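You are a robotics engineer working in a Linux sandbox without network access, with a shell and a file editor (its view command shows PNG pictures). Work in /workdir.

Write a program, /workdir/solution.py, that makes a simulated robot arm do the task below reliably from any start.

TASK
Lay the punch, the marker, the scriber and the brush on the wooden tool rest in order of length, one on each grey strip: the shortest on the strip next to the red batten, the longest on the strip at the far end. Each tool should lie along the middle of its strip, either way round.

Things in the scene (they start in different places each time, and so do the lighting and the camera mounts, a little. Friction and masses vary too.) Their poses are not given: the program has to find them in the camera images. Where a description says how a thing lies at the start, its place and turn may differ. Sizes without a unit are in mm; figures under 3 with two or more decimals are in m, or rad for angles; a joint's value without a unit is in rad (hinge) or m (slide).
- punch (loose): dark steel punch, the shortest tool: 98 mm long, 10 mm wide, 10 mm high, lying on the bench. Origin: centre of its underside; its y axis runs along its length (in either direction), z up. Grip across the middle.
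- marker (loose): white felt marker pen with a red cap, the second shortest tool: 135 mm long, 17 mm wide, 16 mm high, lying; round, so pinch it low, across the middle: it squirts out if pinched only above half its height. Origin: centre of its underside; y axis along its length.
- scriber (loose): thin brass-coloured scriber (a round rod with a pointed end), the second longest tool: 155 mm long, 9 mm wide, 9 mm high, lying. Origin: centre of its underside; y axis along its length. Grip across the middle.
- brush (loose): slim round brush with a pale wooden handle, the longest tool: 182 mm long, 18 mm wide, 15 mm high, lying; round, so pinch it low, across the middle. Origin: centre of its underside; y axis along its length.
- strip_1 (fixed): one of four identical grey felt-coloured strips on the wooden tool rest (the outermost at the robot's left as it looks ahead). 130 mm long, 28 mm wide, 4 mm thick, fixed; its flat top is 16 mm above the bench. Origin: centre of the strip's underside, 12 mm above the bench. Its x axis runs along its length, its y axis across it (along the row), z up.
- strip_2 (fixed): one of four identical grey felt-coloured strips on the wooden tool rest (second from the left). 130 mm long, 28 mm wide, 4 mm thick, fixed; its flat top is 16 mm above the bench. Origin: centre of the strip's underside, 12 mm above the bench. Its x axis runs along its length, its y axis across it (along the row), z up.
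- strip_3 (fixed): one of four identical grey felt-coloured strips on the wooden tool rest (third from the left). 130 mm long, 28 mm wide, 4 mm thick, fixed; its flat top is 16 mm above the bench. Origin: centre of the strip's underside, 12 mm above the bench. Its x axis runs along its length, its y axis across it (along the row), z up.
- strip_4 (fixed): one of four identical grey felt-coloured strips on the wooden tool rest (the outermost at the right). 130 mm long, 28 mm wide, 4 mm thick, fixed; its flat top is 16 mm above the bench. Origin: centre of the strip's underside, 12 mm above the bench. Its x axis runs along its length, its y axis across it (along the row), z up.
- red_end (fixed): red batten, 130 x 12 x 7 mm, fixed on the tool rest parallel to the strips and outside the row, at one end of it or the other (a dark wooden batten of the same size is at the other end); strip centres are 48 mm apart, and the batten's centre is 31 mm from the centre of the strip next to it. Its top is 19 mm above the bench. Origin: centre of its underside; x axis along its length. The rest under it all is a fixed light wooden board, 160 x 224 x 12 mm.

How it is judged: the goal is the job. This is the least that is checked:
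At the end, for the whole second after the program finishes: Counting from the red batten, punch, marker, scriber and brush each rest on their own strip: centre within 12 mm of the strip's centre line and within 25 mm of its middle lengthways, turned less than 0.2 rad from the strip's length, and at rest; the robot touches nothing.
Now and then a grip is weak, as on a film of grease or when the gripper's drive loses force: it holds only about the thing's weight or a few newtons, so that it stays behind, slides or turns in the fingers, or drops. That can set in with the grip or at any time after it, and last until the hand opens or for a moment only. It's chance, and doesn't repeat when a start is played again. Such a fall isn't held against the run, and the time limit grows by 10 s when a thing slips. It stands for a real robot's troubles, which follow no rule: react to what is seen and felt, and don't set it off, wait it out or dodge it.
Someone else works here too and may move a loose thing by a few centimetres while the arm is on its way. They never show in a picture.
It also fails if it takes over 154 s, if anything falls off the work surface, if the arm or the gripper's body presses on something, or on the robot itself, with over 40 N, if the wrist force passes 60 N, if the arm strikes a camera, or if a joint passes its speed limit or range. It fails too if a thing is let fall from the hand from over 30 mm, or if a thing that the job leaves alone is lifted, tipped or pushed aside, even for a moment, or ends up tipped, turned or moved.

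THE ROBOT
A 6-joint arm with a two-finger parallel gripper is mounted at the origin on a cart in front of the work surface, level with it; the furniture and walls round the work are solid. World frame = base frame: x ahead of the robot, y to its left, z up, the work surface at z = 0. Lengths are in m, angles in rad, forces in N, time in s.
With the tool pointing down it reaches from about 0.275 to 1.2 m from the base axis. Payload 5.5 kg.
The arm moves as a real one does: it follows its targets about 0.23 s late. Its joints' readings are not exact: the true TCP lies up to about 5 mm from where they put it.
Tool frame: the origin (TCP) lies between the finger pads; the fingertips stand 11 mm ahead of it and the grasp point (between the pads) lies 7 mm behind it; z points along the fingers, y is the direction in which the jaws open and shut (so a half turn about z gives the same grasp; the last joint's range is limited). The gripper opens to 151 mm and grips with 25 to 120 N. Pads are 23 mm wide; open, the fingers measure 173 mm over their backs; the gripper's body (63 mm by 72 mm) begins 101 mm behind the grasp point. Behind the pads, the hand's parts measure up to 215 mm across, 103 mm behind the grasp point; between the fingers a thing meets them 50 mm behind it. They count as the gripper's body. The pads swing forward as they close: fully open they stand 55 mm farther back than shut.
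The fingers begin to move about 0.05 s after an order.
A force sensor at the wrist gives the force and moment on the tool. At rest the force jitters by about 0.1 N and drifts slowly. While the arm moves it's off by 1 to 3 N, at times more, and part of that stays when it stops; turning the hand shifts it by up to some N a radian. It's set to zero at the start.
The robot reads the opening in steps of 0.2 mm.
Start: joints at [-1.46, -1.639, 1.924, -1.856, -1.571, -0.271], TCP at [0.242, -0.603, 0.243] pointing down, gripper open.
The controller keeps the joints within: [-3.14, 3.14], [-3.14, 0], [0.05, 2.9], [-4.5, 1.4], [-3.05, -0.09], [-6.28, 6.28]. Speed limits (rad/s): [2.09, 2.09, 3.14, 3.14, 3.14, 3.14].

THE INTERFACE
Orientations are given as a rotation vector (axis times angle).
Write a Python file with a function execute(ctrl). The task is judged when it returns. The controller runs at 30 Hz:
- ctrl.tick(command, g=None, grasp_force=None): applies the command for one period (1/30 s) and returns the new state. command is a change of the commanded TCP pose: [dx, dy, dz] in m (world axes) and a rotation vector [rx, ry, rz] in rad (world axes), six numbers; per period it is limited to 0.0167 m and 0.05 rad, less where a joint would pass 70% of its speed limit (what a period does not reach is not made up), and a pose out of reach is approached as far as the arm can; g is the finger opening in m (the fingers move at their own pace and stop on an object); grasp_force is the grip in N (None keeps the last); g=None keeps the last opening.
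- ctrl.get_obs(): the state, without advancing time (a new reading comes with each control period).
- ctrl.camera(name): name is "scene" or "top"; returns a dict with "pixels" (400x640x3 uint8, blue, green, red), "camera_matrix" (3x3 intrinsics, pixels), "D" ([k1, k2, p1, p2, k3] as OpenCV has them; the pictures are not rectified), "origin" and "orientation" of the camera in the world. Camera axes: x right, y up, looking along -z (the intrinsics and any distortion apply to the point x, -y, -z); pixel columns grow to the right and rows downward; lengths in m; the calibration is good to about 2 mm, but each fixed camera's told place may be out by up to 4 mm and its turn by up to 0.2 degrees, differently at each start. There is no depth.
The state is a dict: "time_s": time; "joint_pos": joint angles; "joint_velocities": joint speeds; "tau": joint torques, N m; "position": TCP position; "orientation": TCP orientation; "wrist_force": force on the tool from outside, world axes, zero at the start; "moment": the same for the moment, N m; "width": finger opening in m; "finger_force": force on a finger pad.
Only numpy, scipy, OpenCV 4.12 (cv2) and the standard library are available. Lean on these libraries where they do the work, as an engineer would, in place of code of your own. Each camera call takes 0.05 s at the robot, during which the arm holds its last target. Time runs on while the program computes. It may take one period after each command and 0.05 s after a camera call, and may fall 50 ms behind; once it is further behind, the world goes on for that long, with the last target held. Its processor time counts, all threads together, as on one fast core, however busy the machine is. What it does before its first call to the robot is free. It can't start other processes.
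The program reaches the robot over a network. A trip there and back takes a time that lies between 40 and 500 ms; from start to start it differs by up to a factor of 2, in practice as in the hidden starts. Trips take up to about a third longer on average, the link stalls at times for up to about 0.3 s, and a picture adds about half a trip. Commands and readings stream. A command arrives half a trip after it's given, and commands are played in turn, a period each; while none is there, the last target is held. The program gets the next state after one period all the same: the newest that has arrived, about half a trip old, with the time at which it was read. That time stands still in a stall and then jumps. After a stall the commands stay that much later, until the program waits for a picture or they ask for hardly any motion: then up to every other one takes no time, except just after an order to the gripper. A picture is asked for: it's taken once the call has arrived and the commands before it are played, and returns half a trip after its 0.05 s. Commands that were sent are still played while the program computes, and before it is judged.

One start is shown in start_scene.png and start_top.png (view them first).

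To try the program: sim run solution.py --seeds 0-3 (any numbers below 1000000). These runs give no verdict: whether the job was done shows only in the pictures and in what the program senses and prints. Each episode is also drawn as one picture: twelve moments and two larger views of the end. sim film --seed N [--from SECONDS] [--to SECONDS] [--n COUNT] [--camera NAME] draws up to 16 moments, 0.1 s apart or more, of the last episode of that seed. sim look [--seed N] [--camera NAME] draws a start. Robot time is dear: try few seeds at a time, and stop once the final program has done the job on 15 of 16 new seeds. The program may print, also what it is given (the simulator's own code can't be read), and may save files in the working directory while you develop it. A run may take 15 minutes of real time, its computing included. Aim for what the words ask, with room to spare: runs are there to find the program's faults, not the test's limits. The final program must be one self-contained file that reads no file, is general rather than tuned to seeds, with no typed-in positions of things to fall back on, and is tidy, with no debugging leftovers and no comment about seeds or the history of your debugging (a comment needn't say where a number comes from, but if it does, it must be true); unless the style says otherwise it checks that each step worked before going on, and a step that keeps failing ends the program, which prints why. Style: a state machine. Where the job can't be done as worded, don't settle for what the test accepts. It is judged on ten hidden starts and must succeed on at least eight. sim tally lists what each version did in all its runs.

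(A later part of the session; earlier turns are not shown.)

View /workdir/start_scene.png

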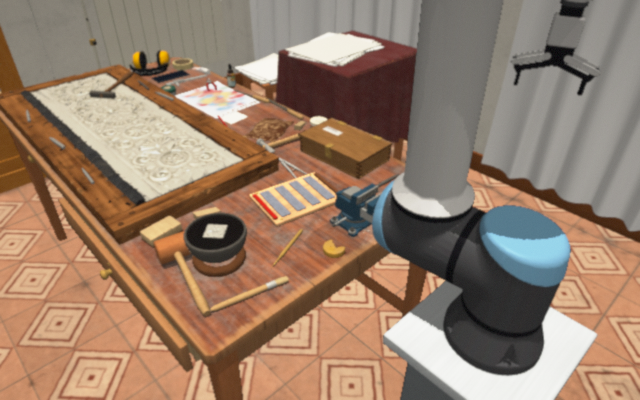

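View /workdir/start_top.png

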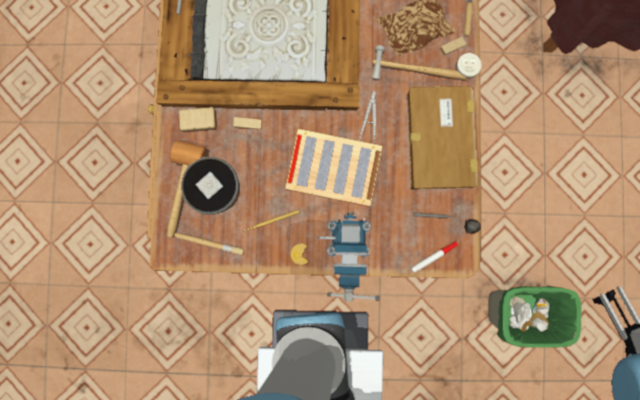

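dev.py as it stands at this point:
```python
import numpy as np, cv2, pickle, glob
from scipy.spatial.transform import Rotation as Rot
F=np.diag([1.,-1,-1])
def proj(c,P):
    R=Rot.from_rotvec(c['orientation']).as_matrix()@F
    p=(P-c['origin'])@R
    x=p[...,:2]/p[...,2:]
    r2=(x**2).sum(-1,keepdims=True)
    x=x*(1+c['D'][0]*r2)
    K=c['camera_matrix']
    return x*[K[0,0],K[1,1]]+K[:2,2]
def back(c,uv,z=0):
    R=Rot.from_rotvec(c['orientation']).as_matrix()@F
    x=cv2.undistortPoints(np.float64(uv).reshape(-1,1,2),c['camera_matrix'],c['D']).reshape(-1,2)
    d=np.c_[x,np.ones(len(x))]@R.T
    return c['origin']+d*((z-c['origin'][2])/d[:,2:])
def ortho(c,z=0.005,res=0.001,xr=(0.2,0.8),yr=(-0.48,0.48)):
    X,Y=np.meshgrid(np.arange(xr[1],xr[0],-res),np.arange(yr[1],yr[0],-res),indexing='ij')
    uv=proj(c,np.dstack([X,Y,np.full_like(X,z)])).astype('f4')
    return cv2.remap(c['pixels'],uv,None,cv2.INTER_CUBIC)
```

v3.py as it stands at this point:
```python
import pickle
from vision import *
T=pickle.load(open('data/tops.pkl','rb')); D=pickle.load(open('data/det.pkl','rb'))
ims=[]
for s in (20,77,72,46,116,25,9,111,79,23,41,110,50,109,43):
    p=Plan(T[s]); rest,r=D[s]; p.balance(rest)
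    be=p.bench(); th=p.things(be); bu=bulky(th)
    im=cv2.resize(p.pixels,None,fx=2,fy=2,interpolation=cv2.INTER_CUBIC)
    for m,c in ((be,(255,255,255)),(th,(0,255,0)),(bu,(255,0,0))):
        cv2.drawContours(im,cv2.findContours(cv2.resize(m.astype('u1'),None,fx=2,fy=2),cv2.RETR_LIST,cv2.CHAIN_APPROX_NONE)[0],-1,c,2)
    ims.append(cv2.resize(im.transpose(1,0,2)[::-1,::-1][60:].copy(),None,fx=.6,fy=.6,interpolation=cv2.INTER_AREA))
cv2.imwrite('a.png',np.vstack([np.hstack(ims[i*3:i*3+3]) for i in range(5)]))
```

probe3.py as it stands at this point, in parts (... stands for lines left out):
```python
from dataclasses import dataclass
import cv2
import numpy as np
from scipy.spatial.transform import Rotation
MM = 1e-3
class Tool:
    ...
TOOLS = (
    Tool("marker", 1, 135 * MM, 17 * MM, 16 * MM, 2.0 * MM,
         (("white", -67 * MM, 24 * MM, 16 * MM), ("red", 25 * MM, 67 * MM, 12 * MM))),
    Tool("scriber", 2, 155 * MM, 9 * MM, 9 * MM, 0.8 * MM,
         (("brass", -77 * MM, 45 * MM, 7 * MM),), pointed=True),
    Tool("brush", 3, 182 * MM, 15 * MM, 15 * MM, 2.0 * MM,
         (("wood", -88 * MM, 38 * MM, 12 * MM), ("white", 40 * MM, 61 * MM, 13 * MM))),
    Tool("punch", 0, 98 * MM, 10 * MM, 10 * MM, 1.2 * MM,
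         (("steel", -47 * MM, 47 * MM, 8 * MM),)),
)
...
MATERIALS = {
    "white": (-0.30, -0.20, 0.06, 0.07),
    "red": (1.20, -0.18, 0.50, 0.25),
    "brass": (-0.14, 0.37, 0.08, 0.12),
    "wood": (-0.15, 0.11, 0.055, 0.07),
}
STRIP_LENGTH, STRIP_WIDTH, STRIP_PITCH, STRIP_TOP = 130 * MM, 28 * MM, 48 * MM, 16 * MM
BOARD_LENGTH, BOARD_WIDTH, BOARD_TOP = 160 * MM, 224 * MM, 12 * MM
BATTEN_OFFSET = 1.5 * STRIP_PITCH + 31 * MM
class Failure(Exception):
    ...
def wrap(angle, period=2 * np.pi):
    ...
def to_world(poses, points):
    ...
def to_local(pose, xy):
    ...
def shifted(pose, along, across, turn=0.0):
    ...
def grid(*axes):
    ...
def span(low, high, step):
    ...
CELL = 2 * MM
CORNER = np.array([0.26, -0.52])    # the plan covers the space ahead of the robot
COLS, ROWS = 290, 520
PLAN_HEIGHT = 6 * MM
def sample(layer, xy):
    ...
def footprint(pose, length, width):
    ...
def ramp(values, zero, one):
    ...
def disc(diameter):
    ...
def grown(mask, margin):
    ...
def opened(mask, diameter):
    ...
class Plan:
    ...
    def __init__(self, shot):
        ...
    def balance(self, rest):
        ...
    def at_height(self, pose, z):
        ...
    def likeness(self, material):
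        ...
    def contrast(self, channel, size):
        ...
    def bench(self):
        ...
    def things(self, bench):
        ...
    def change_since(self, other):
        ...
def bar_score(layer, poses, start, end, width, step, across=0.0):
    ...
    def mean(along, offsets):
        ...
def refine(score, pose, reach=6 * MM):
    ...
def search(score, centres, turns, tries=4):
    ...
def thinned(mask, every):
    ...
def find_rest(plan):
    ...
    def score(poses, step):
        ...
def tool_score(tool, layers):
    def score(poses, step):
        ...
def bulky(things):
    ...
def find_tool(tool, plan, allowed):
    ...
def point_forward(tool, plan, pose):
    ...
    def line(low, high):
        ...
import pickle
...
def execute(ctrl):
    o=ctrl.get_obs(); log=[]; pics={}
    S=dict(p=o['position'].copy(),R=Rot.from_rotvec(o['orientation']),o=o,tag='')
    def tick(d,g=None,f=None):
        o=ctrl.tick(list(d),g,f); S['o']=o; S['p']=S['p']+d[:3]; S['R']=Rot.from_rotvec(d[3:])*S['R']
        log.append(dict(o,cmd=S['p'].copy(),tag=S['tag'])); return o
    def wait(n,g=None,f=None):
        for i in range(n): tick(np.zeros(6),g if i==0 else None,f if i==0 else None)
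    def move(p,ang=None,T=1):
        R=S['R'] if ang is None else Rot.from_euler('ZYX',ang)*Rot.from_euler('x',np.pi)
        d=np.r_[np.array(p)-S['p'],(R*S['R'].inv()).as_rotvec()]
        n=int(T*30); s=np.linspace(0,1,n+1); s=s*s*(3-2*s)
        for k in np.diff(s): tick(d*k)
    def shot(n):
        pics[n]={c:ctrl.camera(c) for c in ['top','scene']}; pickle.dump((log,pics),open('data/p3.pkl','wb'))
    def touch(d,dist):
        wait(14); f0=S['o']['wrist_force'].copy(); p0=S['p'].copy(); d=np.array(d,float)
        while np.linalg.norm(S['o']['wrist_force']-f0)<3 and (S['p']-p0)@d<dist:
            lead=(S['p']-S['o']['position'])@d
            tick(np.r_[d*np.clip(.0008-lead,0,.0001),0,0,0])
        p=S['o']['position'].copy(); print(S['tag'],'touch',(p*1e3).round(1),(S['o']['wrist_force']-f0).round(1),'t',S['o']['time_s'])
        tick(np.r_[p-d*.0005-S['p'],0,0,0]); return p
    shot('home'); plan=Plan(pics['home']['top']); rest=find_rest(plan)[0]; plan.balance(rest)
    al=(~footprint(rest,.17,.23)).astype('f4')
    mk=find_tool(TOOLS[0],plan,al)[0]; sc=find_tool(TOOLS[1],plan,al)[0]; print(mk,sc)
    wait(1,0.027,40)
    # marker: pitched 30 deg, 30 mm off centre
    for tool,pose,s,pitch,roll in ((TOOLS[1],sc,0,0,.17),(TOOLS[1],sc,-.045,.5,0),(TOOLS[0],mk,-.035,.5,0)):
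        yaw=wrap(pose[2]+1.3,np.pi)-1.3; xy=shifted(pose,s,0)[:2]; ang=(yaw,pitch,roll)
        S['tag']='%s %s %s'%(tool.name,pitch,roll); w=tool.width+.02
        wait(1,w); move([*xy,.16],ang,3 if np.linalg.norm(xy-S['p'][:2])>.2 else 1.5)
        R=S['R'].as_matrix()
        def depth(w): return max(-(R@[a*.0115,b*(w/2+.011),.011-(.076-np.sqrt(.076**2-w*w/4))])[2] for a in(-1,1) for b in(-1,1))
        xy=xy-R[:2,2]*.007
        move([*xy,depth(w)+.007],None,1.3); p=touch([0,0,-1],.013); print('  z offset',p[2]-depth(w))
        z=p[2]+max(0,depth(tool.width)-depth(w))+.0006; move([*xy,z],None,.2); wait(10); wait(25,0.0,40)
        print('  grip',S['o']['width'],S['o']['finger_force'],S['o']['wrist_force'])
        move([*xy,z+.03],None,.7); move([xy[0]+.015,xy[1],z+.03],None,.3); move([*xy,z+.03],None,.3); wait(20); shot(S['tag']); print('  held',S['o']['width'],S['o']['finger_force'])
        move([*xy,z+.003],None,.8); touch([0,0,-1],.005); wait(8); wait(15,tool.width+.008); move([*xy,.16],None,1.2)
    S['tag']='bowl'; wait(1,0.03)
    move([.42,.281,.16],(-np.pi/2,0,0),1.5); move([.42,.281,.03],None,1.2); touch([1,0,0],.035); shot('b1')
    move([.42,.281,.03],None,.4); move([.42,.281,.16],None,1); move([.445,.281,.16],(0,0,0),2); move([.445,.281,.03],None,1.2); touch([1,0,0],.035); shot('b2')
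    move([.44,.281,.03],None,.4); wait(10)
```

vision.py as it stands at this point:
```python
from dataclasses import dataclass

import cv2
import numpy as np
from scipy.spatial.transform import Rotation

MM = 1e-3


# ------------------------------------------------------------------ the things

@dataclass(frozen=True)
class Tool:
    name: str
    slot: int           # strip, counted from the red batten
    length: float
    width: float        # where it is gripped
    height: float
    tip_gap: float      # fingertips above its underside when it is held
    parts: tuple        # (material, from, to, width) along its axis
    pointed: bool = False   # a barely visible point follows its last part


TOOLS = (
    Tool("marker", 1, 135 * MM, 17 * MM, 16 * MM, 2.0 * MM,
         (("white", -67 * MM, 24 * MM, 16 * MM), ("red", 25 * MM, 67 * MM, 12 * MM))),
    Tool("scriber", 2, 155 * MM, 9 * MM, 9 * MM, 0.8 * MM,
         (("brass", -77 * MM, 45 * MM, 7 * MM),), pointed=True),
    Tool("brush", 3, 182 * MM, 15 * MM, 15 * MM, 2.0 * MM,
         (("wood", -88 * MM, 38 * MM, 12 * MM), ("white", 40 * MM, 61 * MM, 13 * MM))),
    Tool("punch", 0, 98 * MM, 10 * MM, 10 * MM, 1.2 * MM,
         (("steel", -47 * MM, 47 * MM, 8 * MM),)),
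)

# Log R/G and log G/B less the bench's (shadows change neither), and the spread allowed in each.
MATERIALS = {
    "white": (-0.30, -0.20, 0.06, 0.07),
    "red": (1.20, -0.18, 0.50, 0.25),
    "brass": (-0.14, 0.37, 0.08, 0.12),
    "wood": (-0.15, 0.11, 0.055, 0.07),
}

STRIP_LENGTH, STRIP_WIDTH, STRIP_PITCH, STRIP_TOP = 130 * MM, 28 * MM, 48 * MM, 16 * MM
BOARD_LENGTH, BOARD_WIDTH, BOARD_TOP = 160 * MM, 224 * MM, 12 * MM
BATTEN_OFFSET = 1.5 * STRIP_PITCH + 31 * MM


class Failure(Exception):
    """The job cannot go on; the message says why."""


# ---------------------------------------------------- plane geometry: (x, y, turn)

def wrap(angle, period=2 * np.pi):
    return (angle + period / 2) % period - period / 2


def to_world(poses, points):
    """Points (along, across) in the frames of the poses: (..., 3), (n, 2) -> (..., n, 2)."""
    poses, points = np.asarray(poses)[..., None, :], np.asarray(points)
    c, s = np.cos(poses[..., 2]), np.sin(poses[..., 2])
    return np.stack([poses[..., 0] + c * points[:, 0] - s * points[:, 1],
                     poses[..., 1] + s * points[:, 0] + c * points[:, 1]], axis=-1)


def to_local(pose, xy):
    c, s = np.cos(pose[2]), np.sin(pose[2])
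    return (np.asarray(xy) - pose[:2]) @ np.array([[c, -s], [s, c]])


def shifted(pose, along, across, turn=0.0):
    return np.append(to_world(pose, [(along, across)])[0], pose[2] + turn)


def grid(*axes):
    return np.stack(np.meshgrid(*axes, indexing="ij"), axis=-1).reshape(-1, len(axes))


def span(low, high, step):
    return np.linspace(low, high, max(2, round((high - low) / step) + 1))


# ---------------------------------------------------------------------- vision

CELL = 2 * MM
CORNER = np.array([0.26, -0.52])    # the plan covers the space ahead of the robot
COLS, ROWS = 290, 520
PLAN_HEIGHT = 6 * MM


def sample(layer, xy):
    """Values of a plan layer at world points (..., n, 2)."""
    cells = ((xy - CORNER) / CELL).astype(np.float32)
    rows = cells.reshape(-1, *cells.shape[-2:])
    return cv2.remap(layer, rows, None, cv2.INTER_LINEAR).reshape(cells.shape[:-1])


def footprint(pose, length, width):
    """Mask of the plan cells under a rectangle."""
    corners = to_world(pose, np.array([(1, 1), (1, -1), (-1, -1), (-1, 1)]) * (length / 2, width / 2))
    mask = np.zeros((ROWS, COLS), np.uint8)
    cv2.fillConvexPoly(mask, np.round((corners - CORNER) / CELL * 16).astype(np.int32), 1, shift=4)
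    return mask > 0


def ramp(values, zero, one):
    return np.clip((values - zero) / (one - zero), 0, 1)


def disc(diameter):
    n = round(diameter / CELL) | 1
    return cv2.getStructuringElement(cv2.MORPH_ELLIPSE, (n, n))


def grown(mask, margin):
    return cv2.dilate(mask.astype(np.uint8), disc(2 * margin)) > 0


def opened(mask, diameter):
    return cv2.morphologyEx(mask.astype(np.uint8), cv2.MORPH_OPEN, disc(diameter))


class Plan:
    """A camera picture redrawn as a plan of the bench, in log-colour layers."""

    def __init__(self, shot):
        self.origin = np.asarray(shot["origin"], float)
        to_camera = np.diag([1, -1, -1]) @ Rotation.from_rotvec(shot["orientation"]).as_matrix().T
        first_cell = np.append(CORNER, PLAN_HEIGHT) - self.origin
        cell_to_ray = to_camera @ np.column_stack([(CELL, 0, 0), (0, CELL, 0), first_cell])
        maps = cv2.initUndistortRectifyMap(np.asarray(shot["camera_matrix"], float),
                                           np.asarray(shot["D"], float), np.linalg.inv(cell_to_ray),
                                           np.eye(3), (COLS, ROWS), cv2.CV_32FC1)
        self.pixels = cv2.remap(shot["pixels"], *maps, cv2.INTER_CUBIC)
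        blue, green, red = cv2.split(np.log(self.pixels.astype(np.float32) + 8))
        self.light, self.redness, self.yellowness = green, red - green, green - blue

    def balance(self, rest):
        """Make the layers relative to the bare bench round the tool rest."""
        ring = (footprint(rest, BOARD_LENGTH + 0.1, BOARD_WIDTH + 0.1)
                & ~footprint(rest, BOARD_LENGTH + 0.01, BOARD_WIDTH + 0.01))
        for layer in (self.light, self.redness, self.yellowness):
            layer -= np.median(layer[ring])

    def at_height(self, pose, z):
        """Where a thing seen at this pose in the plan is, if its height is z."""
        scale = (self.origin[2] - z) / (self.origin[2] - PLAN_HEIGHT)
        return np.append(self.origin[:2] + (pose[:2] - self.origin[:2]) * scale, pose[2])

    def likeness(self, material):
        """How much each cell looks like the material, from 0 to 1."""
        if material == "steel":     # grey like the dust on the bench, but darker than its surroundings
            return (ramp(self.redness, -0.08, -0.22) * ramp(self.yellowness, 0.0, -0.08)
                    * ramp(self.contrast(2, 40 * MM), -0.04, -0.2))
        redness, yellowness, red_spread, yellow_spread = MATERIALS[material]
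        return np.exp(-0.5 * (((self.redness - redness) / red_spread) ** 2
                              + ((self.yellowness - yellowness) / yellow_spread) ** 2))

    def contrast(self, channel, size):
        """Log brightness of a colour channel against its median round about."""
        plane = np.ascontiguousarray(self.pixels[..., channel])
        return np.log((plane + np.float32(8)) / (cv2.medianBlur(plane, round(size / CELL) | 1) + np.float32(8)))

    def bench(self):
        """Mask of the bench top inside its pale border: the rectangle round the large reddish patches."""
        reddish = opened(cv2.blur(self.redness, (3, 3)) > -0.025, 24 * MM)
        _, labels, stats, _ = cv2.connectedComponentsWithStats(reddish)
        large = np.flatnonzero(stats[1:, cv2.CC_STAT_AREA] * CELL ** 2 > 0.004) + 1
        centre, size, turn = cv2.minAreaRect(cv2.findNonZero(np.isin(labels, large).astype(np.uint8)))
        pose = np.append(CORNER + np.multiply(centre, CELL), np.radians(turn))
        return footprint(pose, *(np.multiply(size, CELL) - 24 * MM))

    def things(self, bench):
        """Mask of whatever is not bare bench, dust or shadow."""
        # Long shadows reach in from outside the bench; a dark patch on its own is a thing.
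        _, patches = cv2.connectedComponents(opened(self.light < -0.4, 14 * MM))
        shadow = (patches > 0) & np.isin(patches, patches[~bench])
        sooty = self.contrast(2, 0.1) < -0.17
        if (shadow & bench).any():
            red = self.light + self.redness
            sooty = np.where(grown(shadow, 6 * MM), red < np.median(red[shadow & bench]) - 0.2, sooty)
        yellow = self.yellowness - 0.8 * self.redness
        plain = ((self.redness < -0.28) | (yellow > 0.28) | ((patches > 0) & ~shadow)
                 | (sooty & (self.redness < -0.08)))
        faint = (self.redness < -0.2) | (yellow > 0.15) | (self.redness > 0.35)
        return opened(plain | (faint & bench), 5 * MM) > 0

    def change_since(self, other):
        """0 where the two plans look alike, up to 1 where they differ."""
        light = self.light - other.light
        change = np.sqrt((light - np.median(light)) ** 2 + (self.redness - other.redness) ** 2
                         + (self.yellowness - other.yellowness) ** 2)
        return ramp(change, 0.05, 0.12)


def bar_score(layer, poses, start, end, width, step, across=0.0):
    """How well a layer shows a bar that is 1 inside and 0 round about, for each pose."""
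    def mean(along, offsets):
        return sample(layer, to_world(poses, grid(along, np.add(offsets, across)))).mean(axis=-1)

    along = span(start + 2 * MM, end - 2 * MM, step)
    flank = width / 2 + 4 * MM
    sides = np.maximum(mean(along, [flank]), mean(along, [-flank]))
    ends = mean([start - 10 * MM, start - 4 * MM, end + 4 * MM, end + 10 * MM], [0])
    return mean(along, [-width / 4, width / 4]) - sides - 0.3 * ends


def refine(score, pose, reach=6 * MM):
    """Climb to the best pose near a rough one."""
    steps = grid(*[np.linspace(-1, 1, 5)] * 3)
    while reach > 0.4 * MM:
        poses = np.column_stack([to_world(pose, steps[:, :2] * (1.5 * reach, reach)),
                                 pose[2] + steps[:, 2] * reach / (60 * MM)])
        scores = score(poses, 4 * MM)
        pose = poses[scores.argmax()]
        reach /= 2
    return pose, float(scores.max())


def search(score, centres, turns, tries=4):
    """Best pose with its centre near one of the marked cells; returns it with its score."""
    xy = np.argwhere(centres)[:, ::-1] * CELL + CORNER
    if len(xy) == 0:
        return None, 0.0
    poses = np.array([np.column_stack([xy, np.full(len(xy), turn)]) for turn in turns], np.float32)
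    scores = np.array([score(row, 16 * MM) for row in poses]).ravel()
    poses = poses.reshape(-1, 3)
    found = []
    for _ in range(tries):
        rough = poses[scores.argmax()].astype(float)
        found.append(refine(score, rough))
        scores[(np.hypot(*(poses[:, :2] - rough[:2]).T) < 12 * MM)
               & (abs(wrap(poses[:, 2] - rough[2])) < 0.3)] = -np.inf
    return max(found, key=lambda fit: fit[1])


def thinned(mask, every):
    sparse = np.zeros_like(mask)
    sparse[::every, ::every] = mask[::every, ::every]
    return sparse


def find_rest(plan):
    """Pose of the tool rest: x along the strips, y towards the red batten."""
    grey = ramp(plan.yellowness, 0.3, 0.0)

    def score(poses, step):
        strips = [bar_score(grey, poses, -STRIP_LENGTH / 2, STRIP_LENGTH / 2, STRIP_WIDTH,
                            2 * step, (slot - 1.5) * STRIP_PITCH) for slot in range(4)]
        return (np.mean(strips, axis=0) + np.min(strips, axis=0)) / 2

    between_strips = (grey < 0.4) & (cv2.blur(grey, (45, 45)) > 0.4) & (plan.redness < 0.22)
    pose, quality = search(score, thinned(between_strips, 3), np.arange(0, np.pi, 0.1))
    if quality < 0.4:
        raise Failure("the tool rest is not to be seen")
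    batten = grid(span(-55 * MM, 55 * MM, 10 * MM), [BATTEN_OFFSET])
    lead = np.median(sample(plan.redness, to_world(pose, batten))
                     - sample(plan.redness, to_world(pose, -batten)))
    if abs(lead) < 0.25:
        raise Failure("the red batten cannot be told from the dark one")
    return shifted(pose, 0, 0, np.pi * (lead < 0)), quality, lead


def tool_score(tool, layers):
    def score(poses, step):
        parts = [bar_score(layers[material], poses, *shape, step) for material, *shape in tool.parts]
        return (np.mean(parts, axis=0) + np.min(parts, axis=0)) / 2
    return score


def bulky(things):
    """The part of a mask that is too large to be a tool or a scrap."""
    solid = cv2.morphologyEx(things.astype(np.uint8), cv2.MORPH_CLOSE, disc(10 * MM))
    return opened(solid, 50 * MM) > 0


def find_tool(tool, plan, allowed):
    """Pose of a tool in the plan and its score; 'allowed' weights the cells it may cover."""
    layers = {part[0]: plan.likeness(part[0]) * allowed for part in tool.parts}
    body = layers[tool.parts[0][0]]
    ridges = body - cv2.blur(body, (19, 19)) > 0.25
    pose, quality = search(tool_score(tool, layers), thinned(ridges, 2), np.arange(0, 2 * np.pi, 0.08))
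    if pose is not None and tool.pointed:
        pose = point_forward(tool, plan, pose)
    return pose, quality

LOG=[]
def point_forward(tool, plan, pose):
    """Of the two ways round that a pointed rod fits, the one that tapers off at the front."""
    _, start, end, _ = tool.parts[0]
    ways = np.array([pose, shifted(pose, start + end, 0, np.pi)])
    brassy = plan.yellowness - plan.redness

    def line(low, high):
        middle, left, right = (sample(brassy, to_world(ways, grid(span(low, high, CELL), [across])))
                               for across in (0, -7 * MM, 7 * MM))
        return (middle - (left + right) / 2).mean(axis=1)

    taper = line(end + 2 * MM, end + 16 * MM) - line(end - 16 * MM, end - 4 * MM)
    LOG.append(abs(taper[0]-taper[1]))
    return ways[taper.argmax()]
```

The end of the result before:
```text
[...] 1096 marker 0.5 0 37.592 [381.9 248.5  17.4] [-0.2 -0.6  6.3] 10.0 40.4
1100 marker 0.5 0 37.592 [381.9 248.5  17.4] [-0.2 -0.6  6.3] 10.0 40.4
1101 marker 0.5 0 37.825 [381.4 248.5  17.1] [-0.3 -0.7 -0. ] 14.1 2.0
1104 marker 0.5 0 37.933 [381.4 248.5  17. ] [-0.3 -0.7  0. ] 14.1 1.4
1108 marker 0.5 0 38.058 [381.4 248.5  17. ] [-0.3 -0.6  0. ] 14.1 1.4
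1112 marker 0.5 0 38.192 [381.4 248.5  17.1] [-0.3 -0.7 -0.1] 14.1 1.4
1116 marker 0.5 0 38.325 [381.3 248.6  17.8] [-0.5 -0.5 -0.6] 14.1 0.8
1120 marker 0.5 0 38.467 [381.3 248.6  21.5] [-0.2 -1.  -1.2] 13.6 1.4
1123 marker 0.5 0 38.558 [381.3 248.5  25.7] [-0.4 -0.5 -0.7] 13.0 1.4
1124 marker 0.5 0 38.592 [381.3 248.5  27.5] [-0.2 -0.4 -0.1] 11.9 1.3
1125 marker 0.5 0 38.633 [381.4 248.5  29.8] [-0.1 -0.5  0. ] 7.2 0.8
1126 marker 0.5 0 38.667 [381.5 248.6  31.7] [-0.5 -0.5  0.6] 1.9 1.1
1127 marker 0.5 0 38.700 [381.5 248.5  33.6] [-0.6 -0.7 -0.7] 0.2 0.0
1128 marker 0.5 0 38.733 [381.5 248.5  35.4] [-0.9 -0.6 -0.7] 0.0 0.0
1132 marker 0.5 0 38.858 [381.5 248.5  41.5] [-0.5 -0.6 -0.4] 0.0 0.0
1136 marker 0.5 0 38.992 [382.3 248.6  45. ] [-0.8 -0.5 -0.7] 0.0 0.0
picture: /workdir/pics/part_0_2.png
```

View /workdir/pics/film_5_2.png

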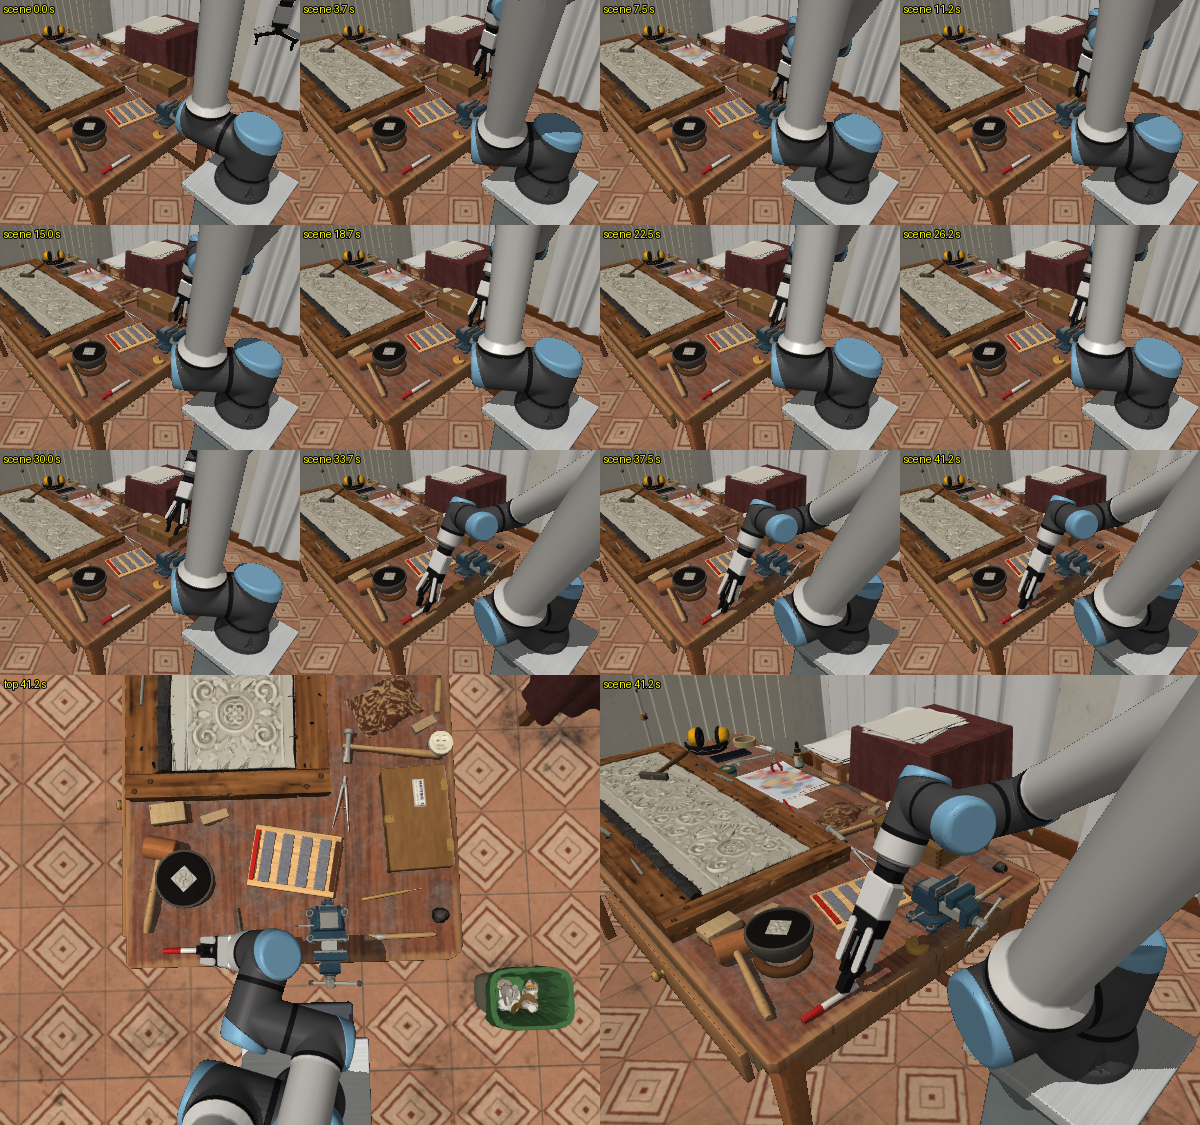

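```bash
cd /workdir; python3 - <<'E'
s=open('probe3.py').read()
a=s.index("    # marker: pitched"); b=s.index("    S['tag']='bowl'")
s=s[:a]+s[b:]
s=s.replace("move([.42,.281,.16],(-np.pi/2,0,0),1.5)","move([.45,-.1,.17],(-np.pi/2,0,0),1.8); move([.42,.281,.16],(-np.pi/2,0,0),1.8)").replace(".035)",".03)")
open('probe4.py','w').write(s)
E
sim run probe4.py --seeds 2
python3 -c "
from dev import *
log,pics=pickle.load(open('data/p3.pkl','rb'))
ims=[cv2.resize(p['scene']['pixels'][130:330,130:430],None,fx=3,fy=3,interpolation=cv2.INTER_CUBIC) for p in list(pics.values())[1:]]
a=np.hstack(ims);b=ortho(pics['home']['top'],.09,.0005,(.44,.66),(.17,.39))
g=(b.max(2)<110).astype('u1');c=max(cv2.findContours(g,0,1)[0],key=len);print(cv2.fitEllipse(c))
cv2.imwrite('a.png',a)
"
```

View /workdir/a.png

```text
seed 2: ran (36.43 s, 0.17 s of it while the program computed)
  peaks (forces smoothed over 0.04 s; joint_speed as a share of its limit): {'wrist_N': 3.84, 'joint_speed': 0.38}; upsets: ['punch was moved 19 mm at 3.4 s']
  printed:
    [0.38238871 0.28688816 1.54375002] [ 0.51176714 -0.23032858  4.86750011]
    bowl touch [442.5 281.   29.8] [-3.1  0.5  0.3] t 15.8333
    bowl touch [472.5 280.9  29.9] [-2.5 -1.4  1.1] t 33.9083
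seed 2 drawn, picture: /workdir/pics/film_6_2.png
1 run
((209.97731018066406, 225.67120361328125), (265.7422790527344, 420.0451354980469), 23.872318267822266)
```

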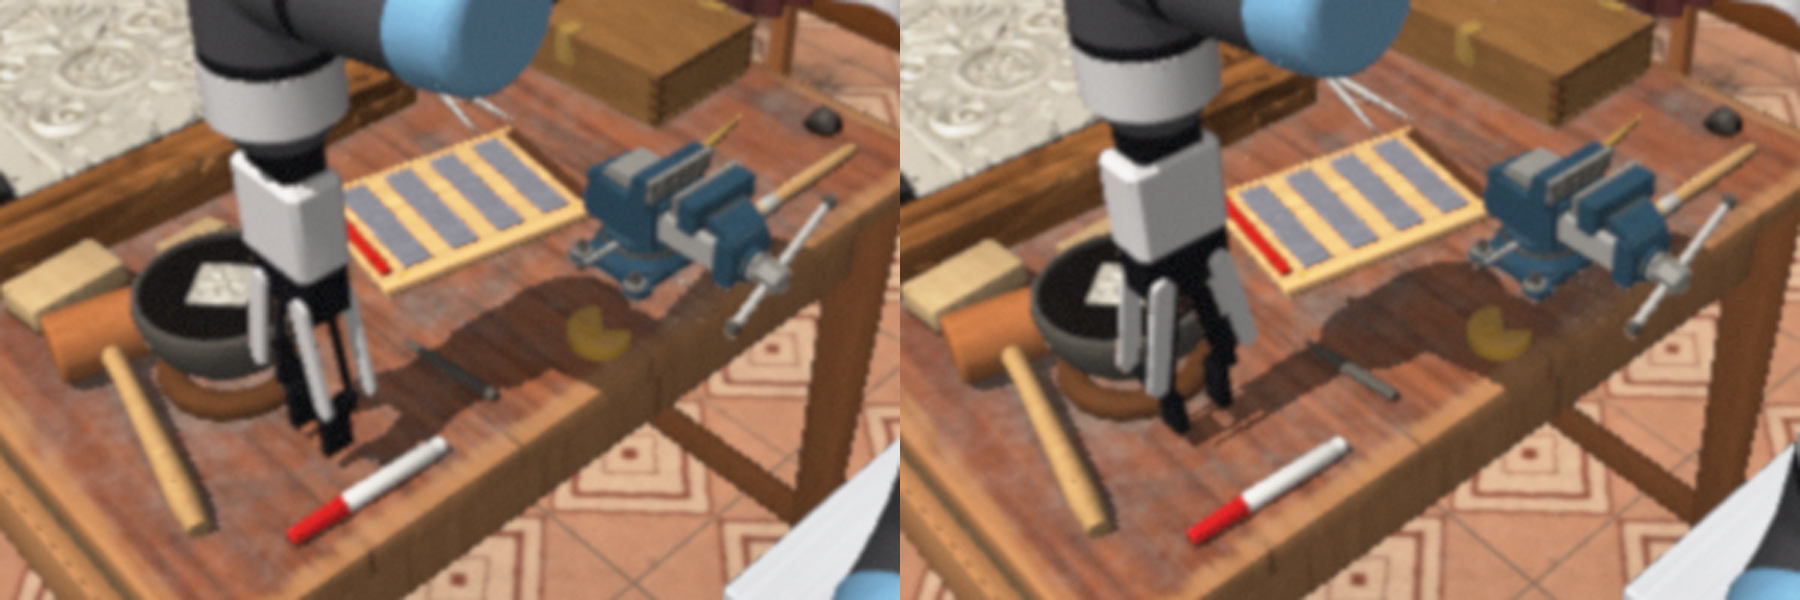

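```bash
cd /workdir; cat > v6.py <<'E'
import pickle
from vision import *
T=pickle.load(open('data/tops.pkl','rb')); D=pickle.load(open('data/det.pkl','rb'))
ims=[]
for s in (14,20,49,117,77):
    p=Plan(T[s]); rest,r=D[s]; p.balance(rest); be=p.bench()
    _, patches = cv2.connectedComponents(opened(p.light < -0.4, 14 * MM))
    shadow = (patches > 0) & np.isin(patches, patches[~be])
    m=shadow&be
    print(s,[np.percentile(l[m],[2,25,50,75,98]).round(2) for l in (p.light,p.redness,p.yellowness)])
    g=lambda x:np.clip(x*400+128,0,255).astype('u1')
    ims.append(np.hstack([x.T[::-1,::-1] for x in (shadow.astype('u1')*255,g(p.redness),g(p.yellowness))]))
cv2.imwrite('a.png',np.vstack(ims))
E
python3 v6.py
```

View /workdir/a.png

```text
14 [array([-0.72, -0.62, -0.57, -0.54, -0.43]), array([0.03, 0.08, 0.1 , 0.12, 0.14]), array([-0.03,  0.02,  0.05,  0.09,  0.13])]
20 [array([-0.64, -0.55, -0.51, -0.46, -0.41]), array([-0.02,  0.04,  0.06,  0.08,  0.12]), array([-0.05,  0.  ,  0.03,  0.06,  0.11])]
Traceback (most recent call last):
  File "/workdir/v6.py", line 10, in <module>
    print(s,[np.percentile(l[m],[2,25,50,75,98]).round(2) for l in (p.light,p.redness,p.yellowness)])
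             ~~~~~~~~~~~~~^^^^^^^^^^^^^^^^^^^^^^
IndexError: index -1 is out of bounds for axis 0 with size 0
```

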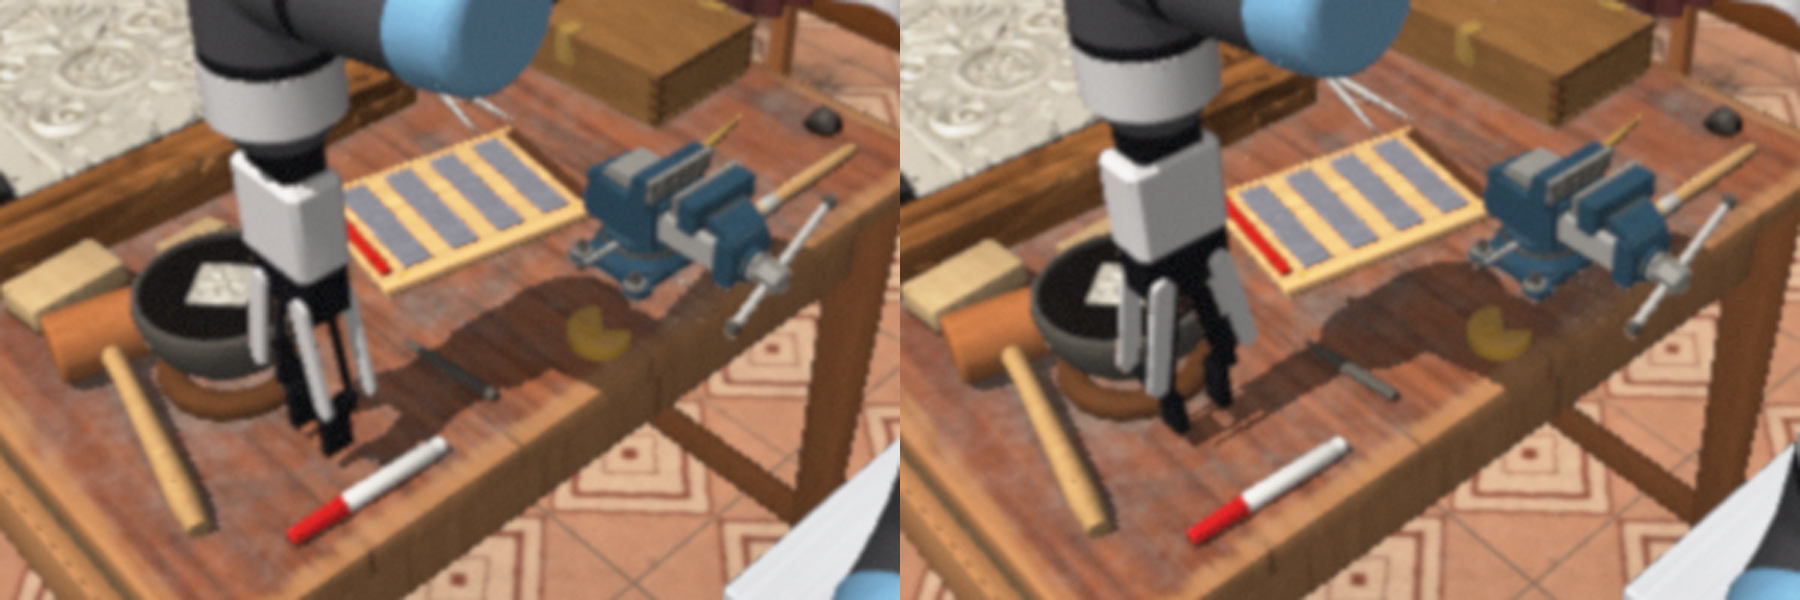

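```bash
cd /workdir; python3 - <<'E'
s=open('vision.py').read()
a=s.index("        # Long shadows reach"); b=s.index("    def change_since")
s=s[:a]+'''        # Long shadows reach in from the bench's border; a dark patch on its own is a thing.
        _, patches = cv2.connectedComponents(opened(self.light < -0.25, 14 * MM))
        shadow = (patches > 0) & np.isin(patches, patches[grown(~bench, 20 * MM)])
        dark = opened((self.light < -1.0) | ((self.light < -0.4) & ~shadow), 24 * MM) > 0
        sooty = self.contrast(2, 0.1) < -0.17
        if (shadow & bench).any():
            red = self.light + self.redness
            sooty &= ~grown(shadow, 6 * MM) | (red < np.median(red[shadow & bench]) - 0.2)
        yellow = self.yellowness - 0.8 * self.redness
        plain = (self.redness < -0.28) | (yellow > 0.28) | dark | (sooty & (self.redness < -0.08))
        faint = (self.redness < -0.2) | (yellow > 0.15) | (self.redness > 0.35)
        return opened(plain | (faint & bench), 5 * MM) > 0

'''+s[b:]
a=s.index('        if material == "steel"'); b=s.index("        redness, yellowness, red_spread")
s=s[:a]+'''        if material == "steel":     # grey like dust or bright metal, but darker than either
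            red = self.light + self.redness
            darker = cv2.morphologyEx(red, cv2.MORPH_BLACKHAT, disc(22 * MM))
            brighter = cv2.morphologyEx(red, cv2.MORPH_TOPHAT, disc(14 * MM))
            return (ramp(self.redness, -0.08, -0.22) * ramp(self.yellowness, 0.0, -0.08)
                    * ramp(darker, -0.2, 0.2) * ramp(brighter, 0.2, 0.08))
'''+s[b:]
open('vision.py','w').write(s)
E
python3 vt.py;  sed -i 's/for s in (20,77.*/for s in (20,14,49,74,89,117,76,45,77,71,72,46,99,23,106):/' v3.py; python3 v3.py
```

View /workdir/a.png

```text
marker min 0.62 max false 0.13 [(49, 0.62, 0.1), (86, 0.63, 0.1), (35, 0.63, 0.1), (100, 0.63, 0.1), (41, 0.63, 0.08), (54, 0.65, 0.09), (70, 0.67, 0.11), (93, 0.67, 0.1)]
   clear [(45, 15), (76, 16), (10, 34), (103, 35), (84, 37), (112, 38), (39, 38), (19, 38), (30, 42), (57, 42), (66, 43), (29, 43), (48, 44), (114, 44)]
   clear [(84, 37), (66, 43), (34, 50), (107, 54), (37, 56), (105, 57), (67, 58), (119, 62), (23, 63), (45, 65), (22, 65), (54, 68), (6, 68), (63, 69)]
scriber min 0.58 max false 0.16 [(71, 0.58, 0.12), (20, 0.65, 0.12), (115, 0.68, 0.14), (116, 0.7, 0.14), (100, 0.7, 0.13), (95, 0.74, 0.15), (70, 0.74, 0.15), (90, 0.71, 0.12)]
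   clear [(76, 11), (56, 21), (7, 31), (94, 35), (47, 35), (58, 37), (39, 37), (42, 37), (41, 40), (19, 40), (23, 41), (29, 42), (9, 42), (48, 42)]
   clear [(47, 40), (48, 42), (46, 43), (9, 43), (111, 48), (79, 48), (23, 49), (41, 49), (56, 49), (90, 51), (64, 52), (118, 53), (27, 54), (87, 58)]
brush min 0.51 max false 0.35 [(71, 0.51, 0.1), (117, 0.73, 0.19), (46, 0.8, 0.24), (77, 0.86, 0.3), (29, 0.86, 0.29), (54, 0.72, 0.15), (67, 0.84, 0.25), (92, 0.93, 0.35)]
   clear [(70, 33), (83, 37), (111, 37), (3, 40), (42, 40), (109, 41), (115, 42), (76, 42), (5, 43), (110, 43), (107, 43), (37, 44), (96, 44), (30, 45)]
   clear [(110, 43), (50, 48), (109, 49), (43, 50), (3, 51), (52, 58), (39, 59), (94, 60), (113, 61), (82, 62), (71, 63), (103, 65), (55, 66), (25, 70)]
punch min 0.48 max false 0.45 [(20, 0.48, 0.41), (116, 0.63, 0.36), (86, 0.68, 0.39), (93, 0.67, 0.36), (41, 0.64, 0.33), (60, 0.77, 0.45), (70, 0.7, 0.38), (79, 0.7, 0.37)]
   clear [(20, 12), (7, 32), (72, 32), (5, 33), (102, 33), (39, 35), (46, 38), (96, 38), (45, 38), (31, 40), (105, 40), (58, 40), (90, 40), (1, 41)]
   clear [(72, 38), (46, 40), (20, 48), (35, 53), (42, 54), (73, 54), (11, 55), (93, 57), (31, 57), (37, 59), (19, 60), (74, 61), (84, 61), (110, 62)]
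[(0.16, 0), (0.16, 20), (0.16, 84), (0.16, 95), (0.16, 116), (0.18, 1), (0.18, 29), (0.19, 58)]
```

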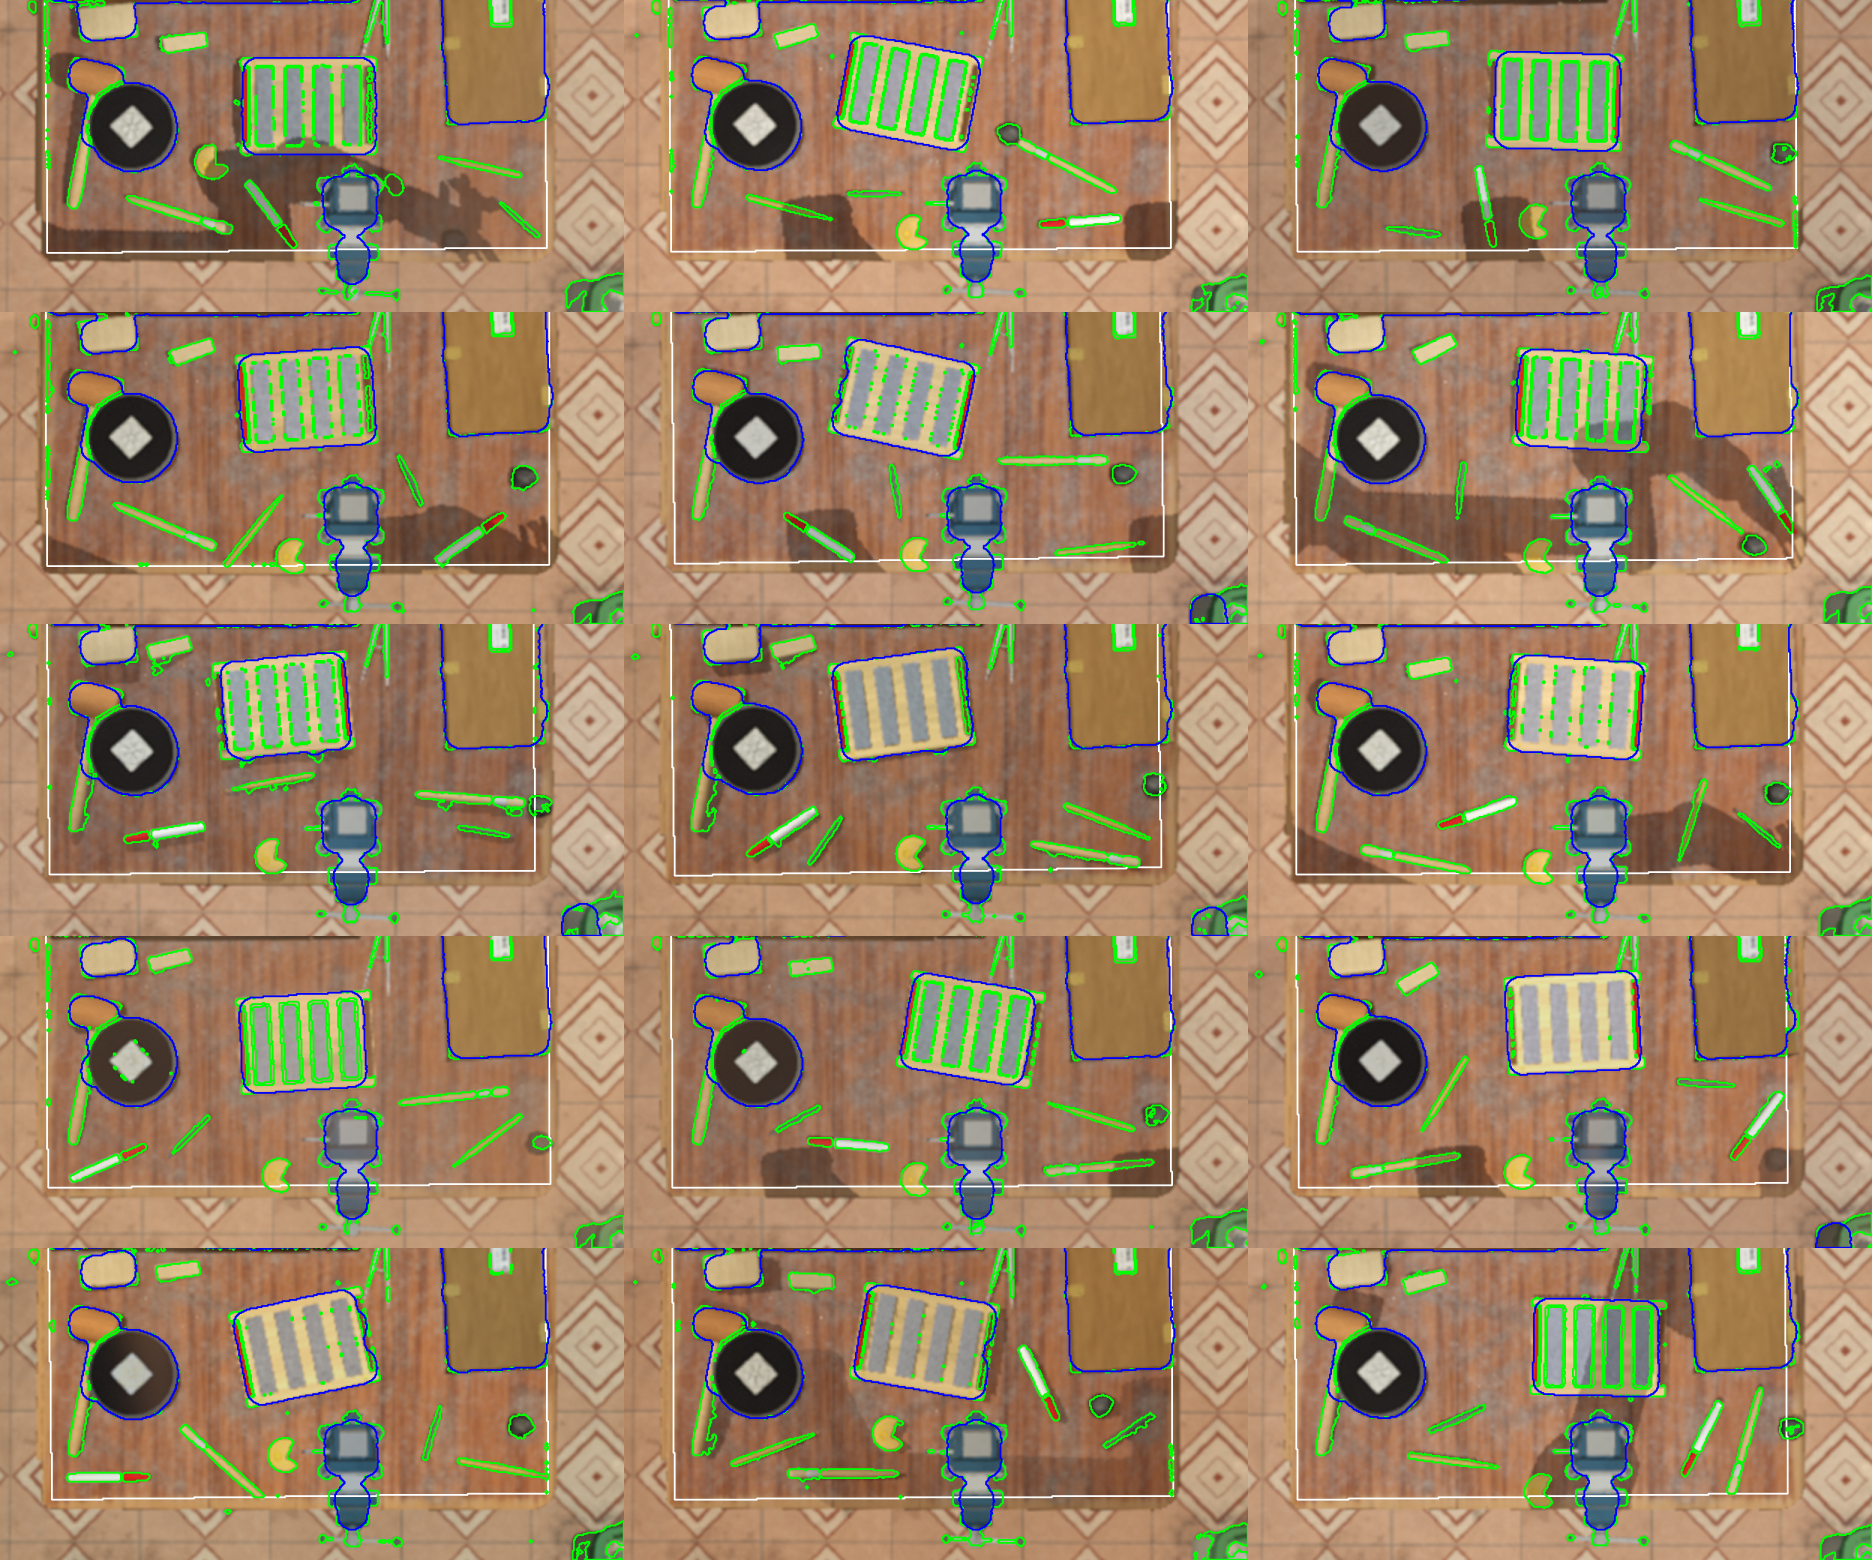

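```bash
cd /workdir; cat > v7.py <<'E'
import pickle
from vision import *
T=pickle.load(open('data/tops.pkl','rb')); D=pickle.load(open('data/det.pkl','rb'))
ims=[]
for s in (20,116,86,93,41,60):
    p=Plan(T[s]); rest,r=D[s]; p.balance(rest); be=p.bench(); bu=bulky(p.things(be))
    al=(grown(be,.03)&~footprint(rest,.166,.23)&~grown(bu,.004)).astype('f4')
    for t in TOOLS[:3]: al[footprint(r[t.name],t.length+.004,t.width+.006)]=0
    lk=p.likeness('steel')*al
    im=p.pixels.copy(); g=cv2.cvtColor((lk*255).astype('u1'),8)
    for k in range(3):
        pose,q=find_tool(TOOLS[3],p,al); al[footprint(pose,.11,.02)]=0; print(s,pose.round(3),round(q,2))
        cv2.polylines(im,[((to_world(pose,np.array([(1,1),(1,-1),(-1,-1),(-1,1)])*(.05,.014))-CORNER)/CELL).astype('i4')],True,[(0,255,0),(255,0,0),(0,0,255)][k],1)
    ims.append(np.vstack([x.transpose(1,0,2)[::-1,::-1] for x in (im,g)]))
cv2.imwrite('a.png',np.vstack([np.hstack(ims[:3]),np.hstack(ims[3:])]))
E
python3 v7.py
```

View /workdir/a.png

```text
20 [ 0.759 -0.122  3.131] 0.48
20 [ 0.415 -0.345  0.831] 0.41
20 [ 0.742 -0.1    6.038] 0.35
116 [ 0.413 -0.293  4.861] 0.63
116 [ 0.392 -0.108  6.141] 0.36
116 [ 0.395 -0.02   3.44 ] 0.33
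86 [ 0.449 -0.276  4.905] 0.68
86 [ 0.777 -0.12   0.031] 0.39
86 [ 0.382 -0.109  6.08 ] 0.33
93 [ 0.52  -0.331  4.814] 0.67
93 [ 0.396 -0.023  3.397] 0.36
93 [ 0.375 -0.105  6.085] 0.34
41 [ 0.44  -0.286  3.741] 0.64
41 [ 0.382 -0.111  6.091] 0.33
41 [ 0.374 -0.03   3.454] 0.32
60 [0.511 0.159 2.326] 0.77
60 [ 0.753 -0.105  2.849] 0.45
60 [ 0.387 -0.11   6.097] 0.35
```

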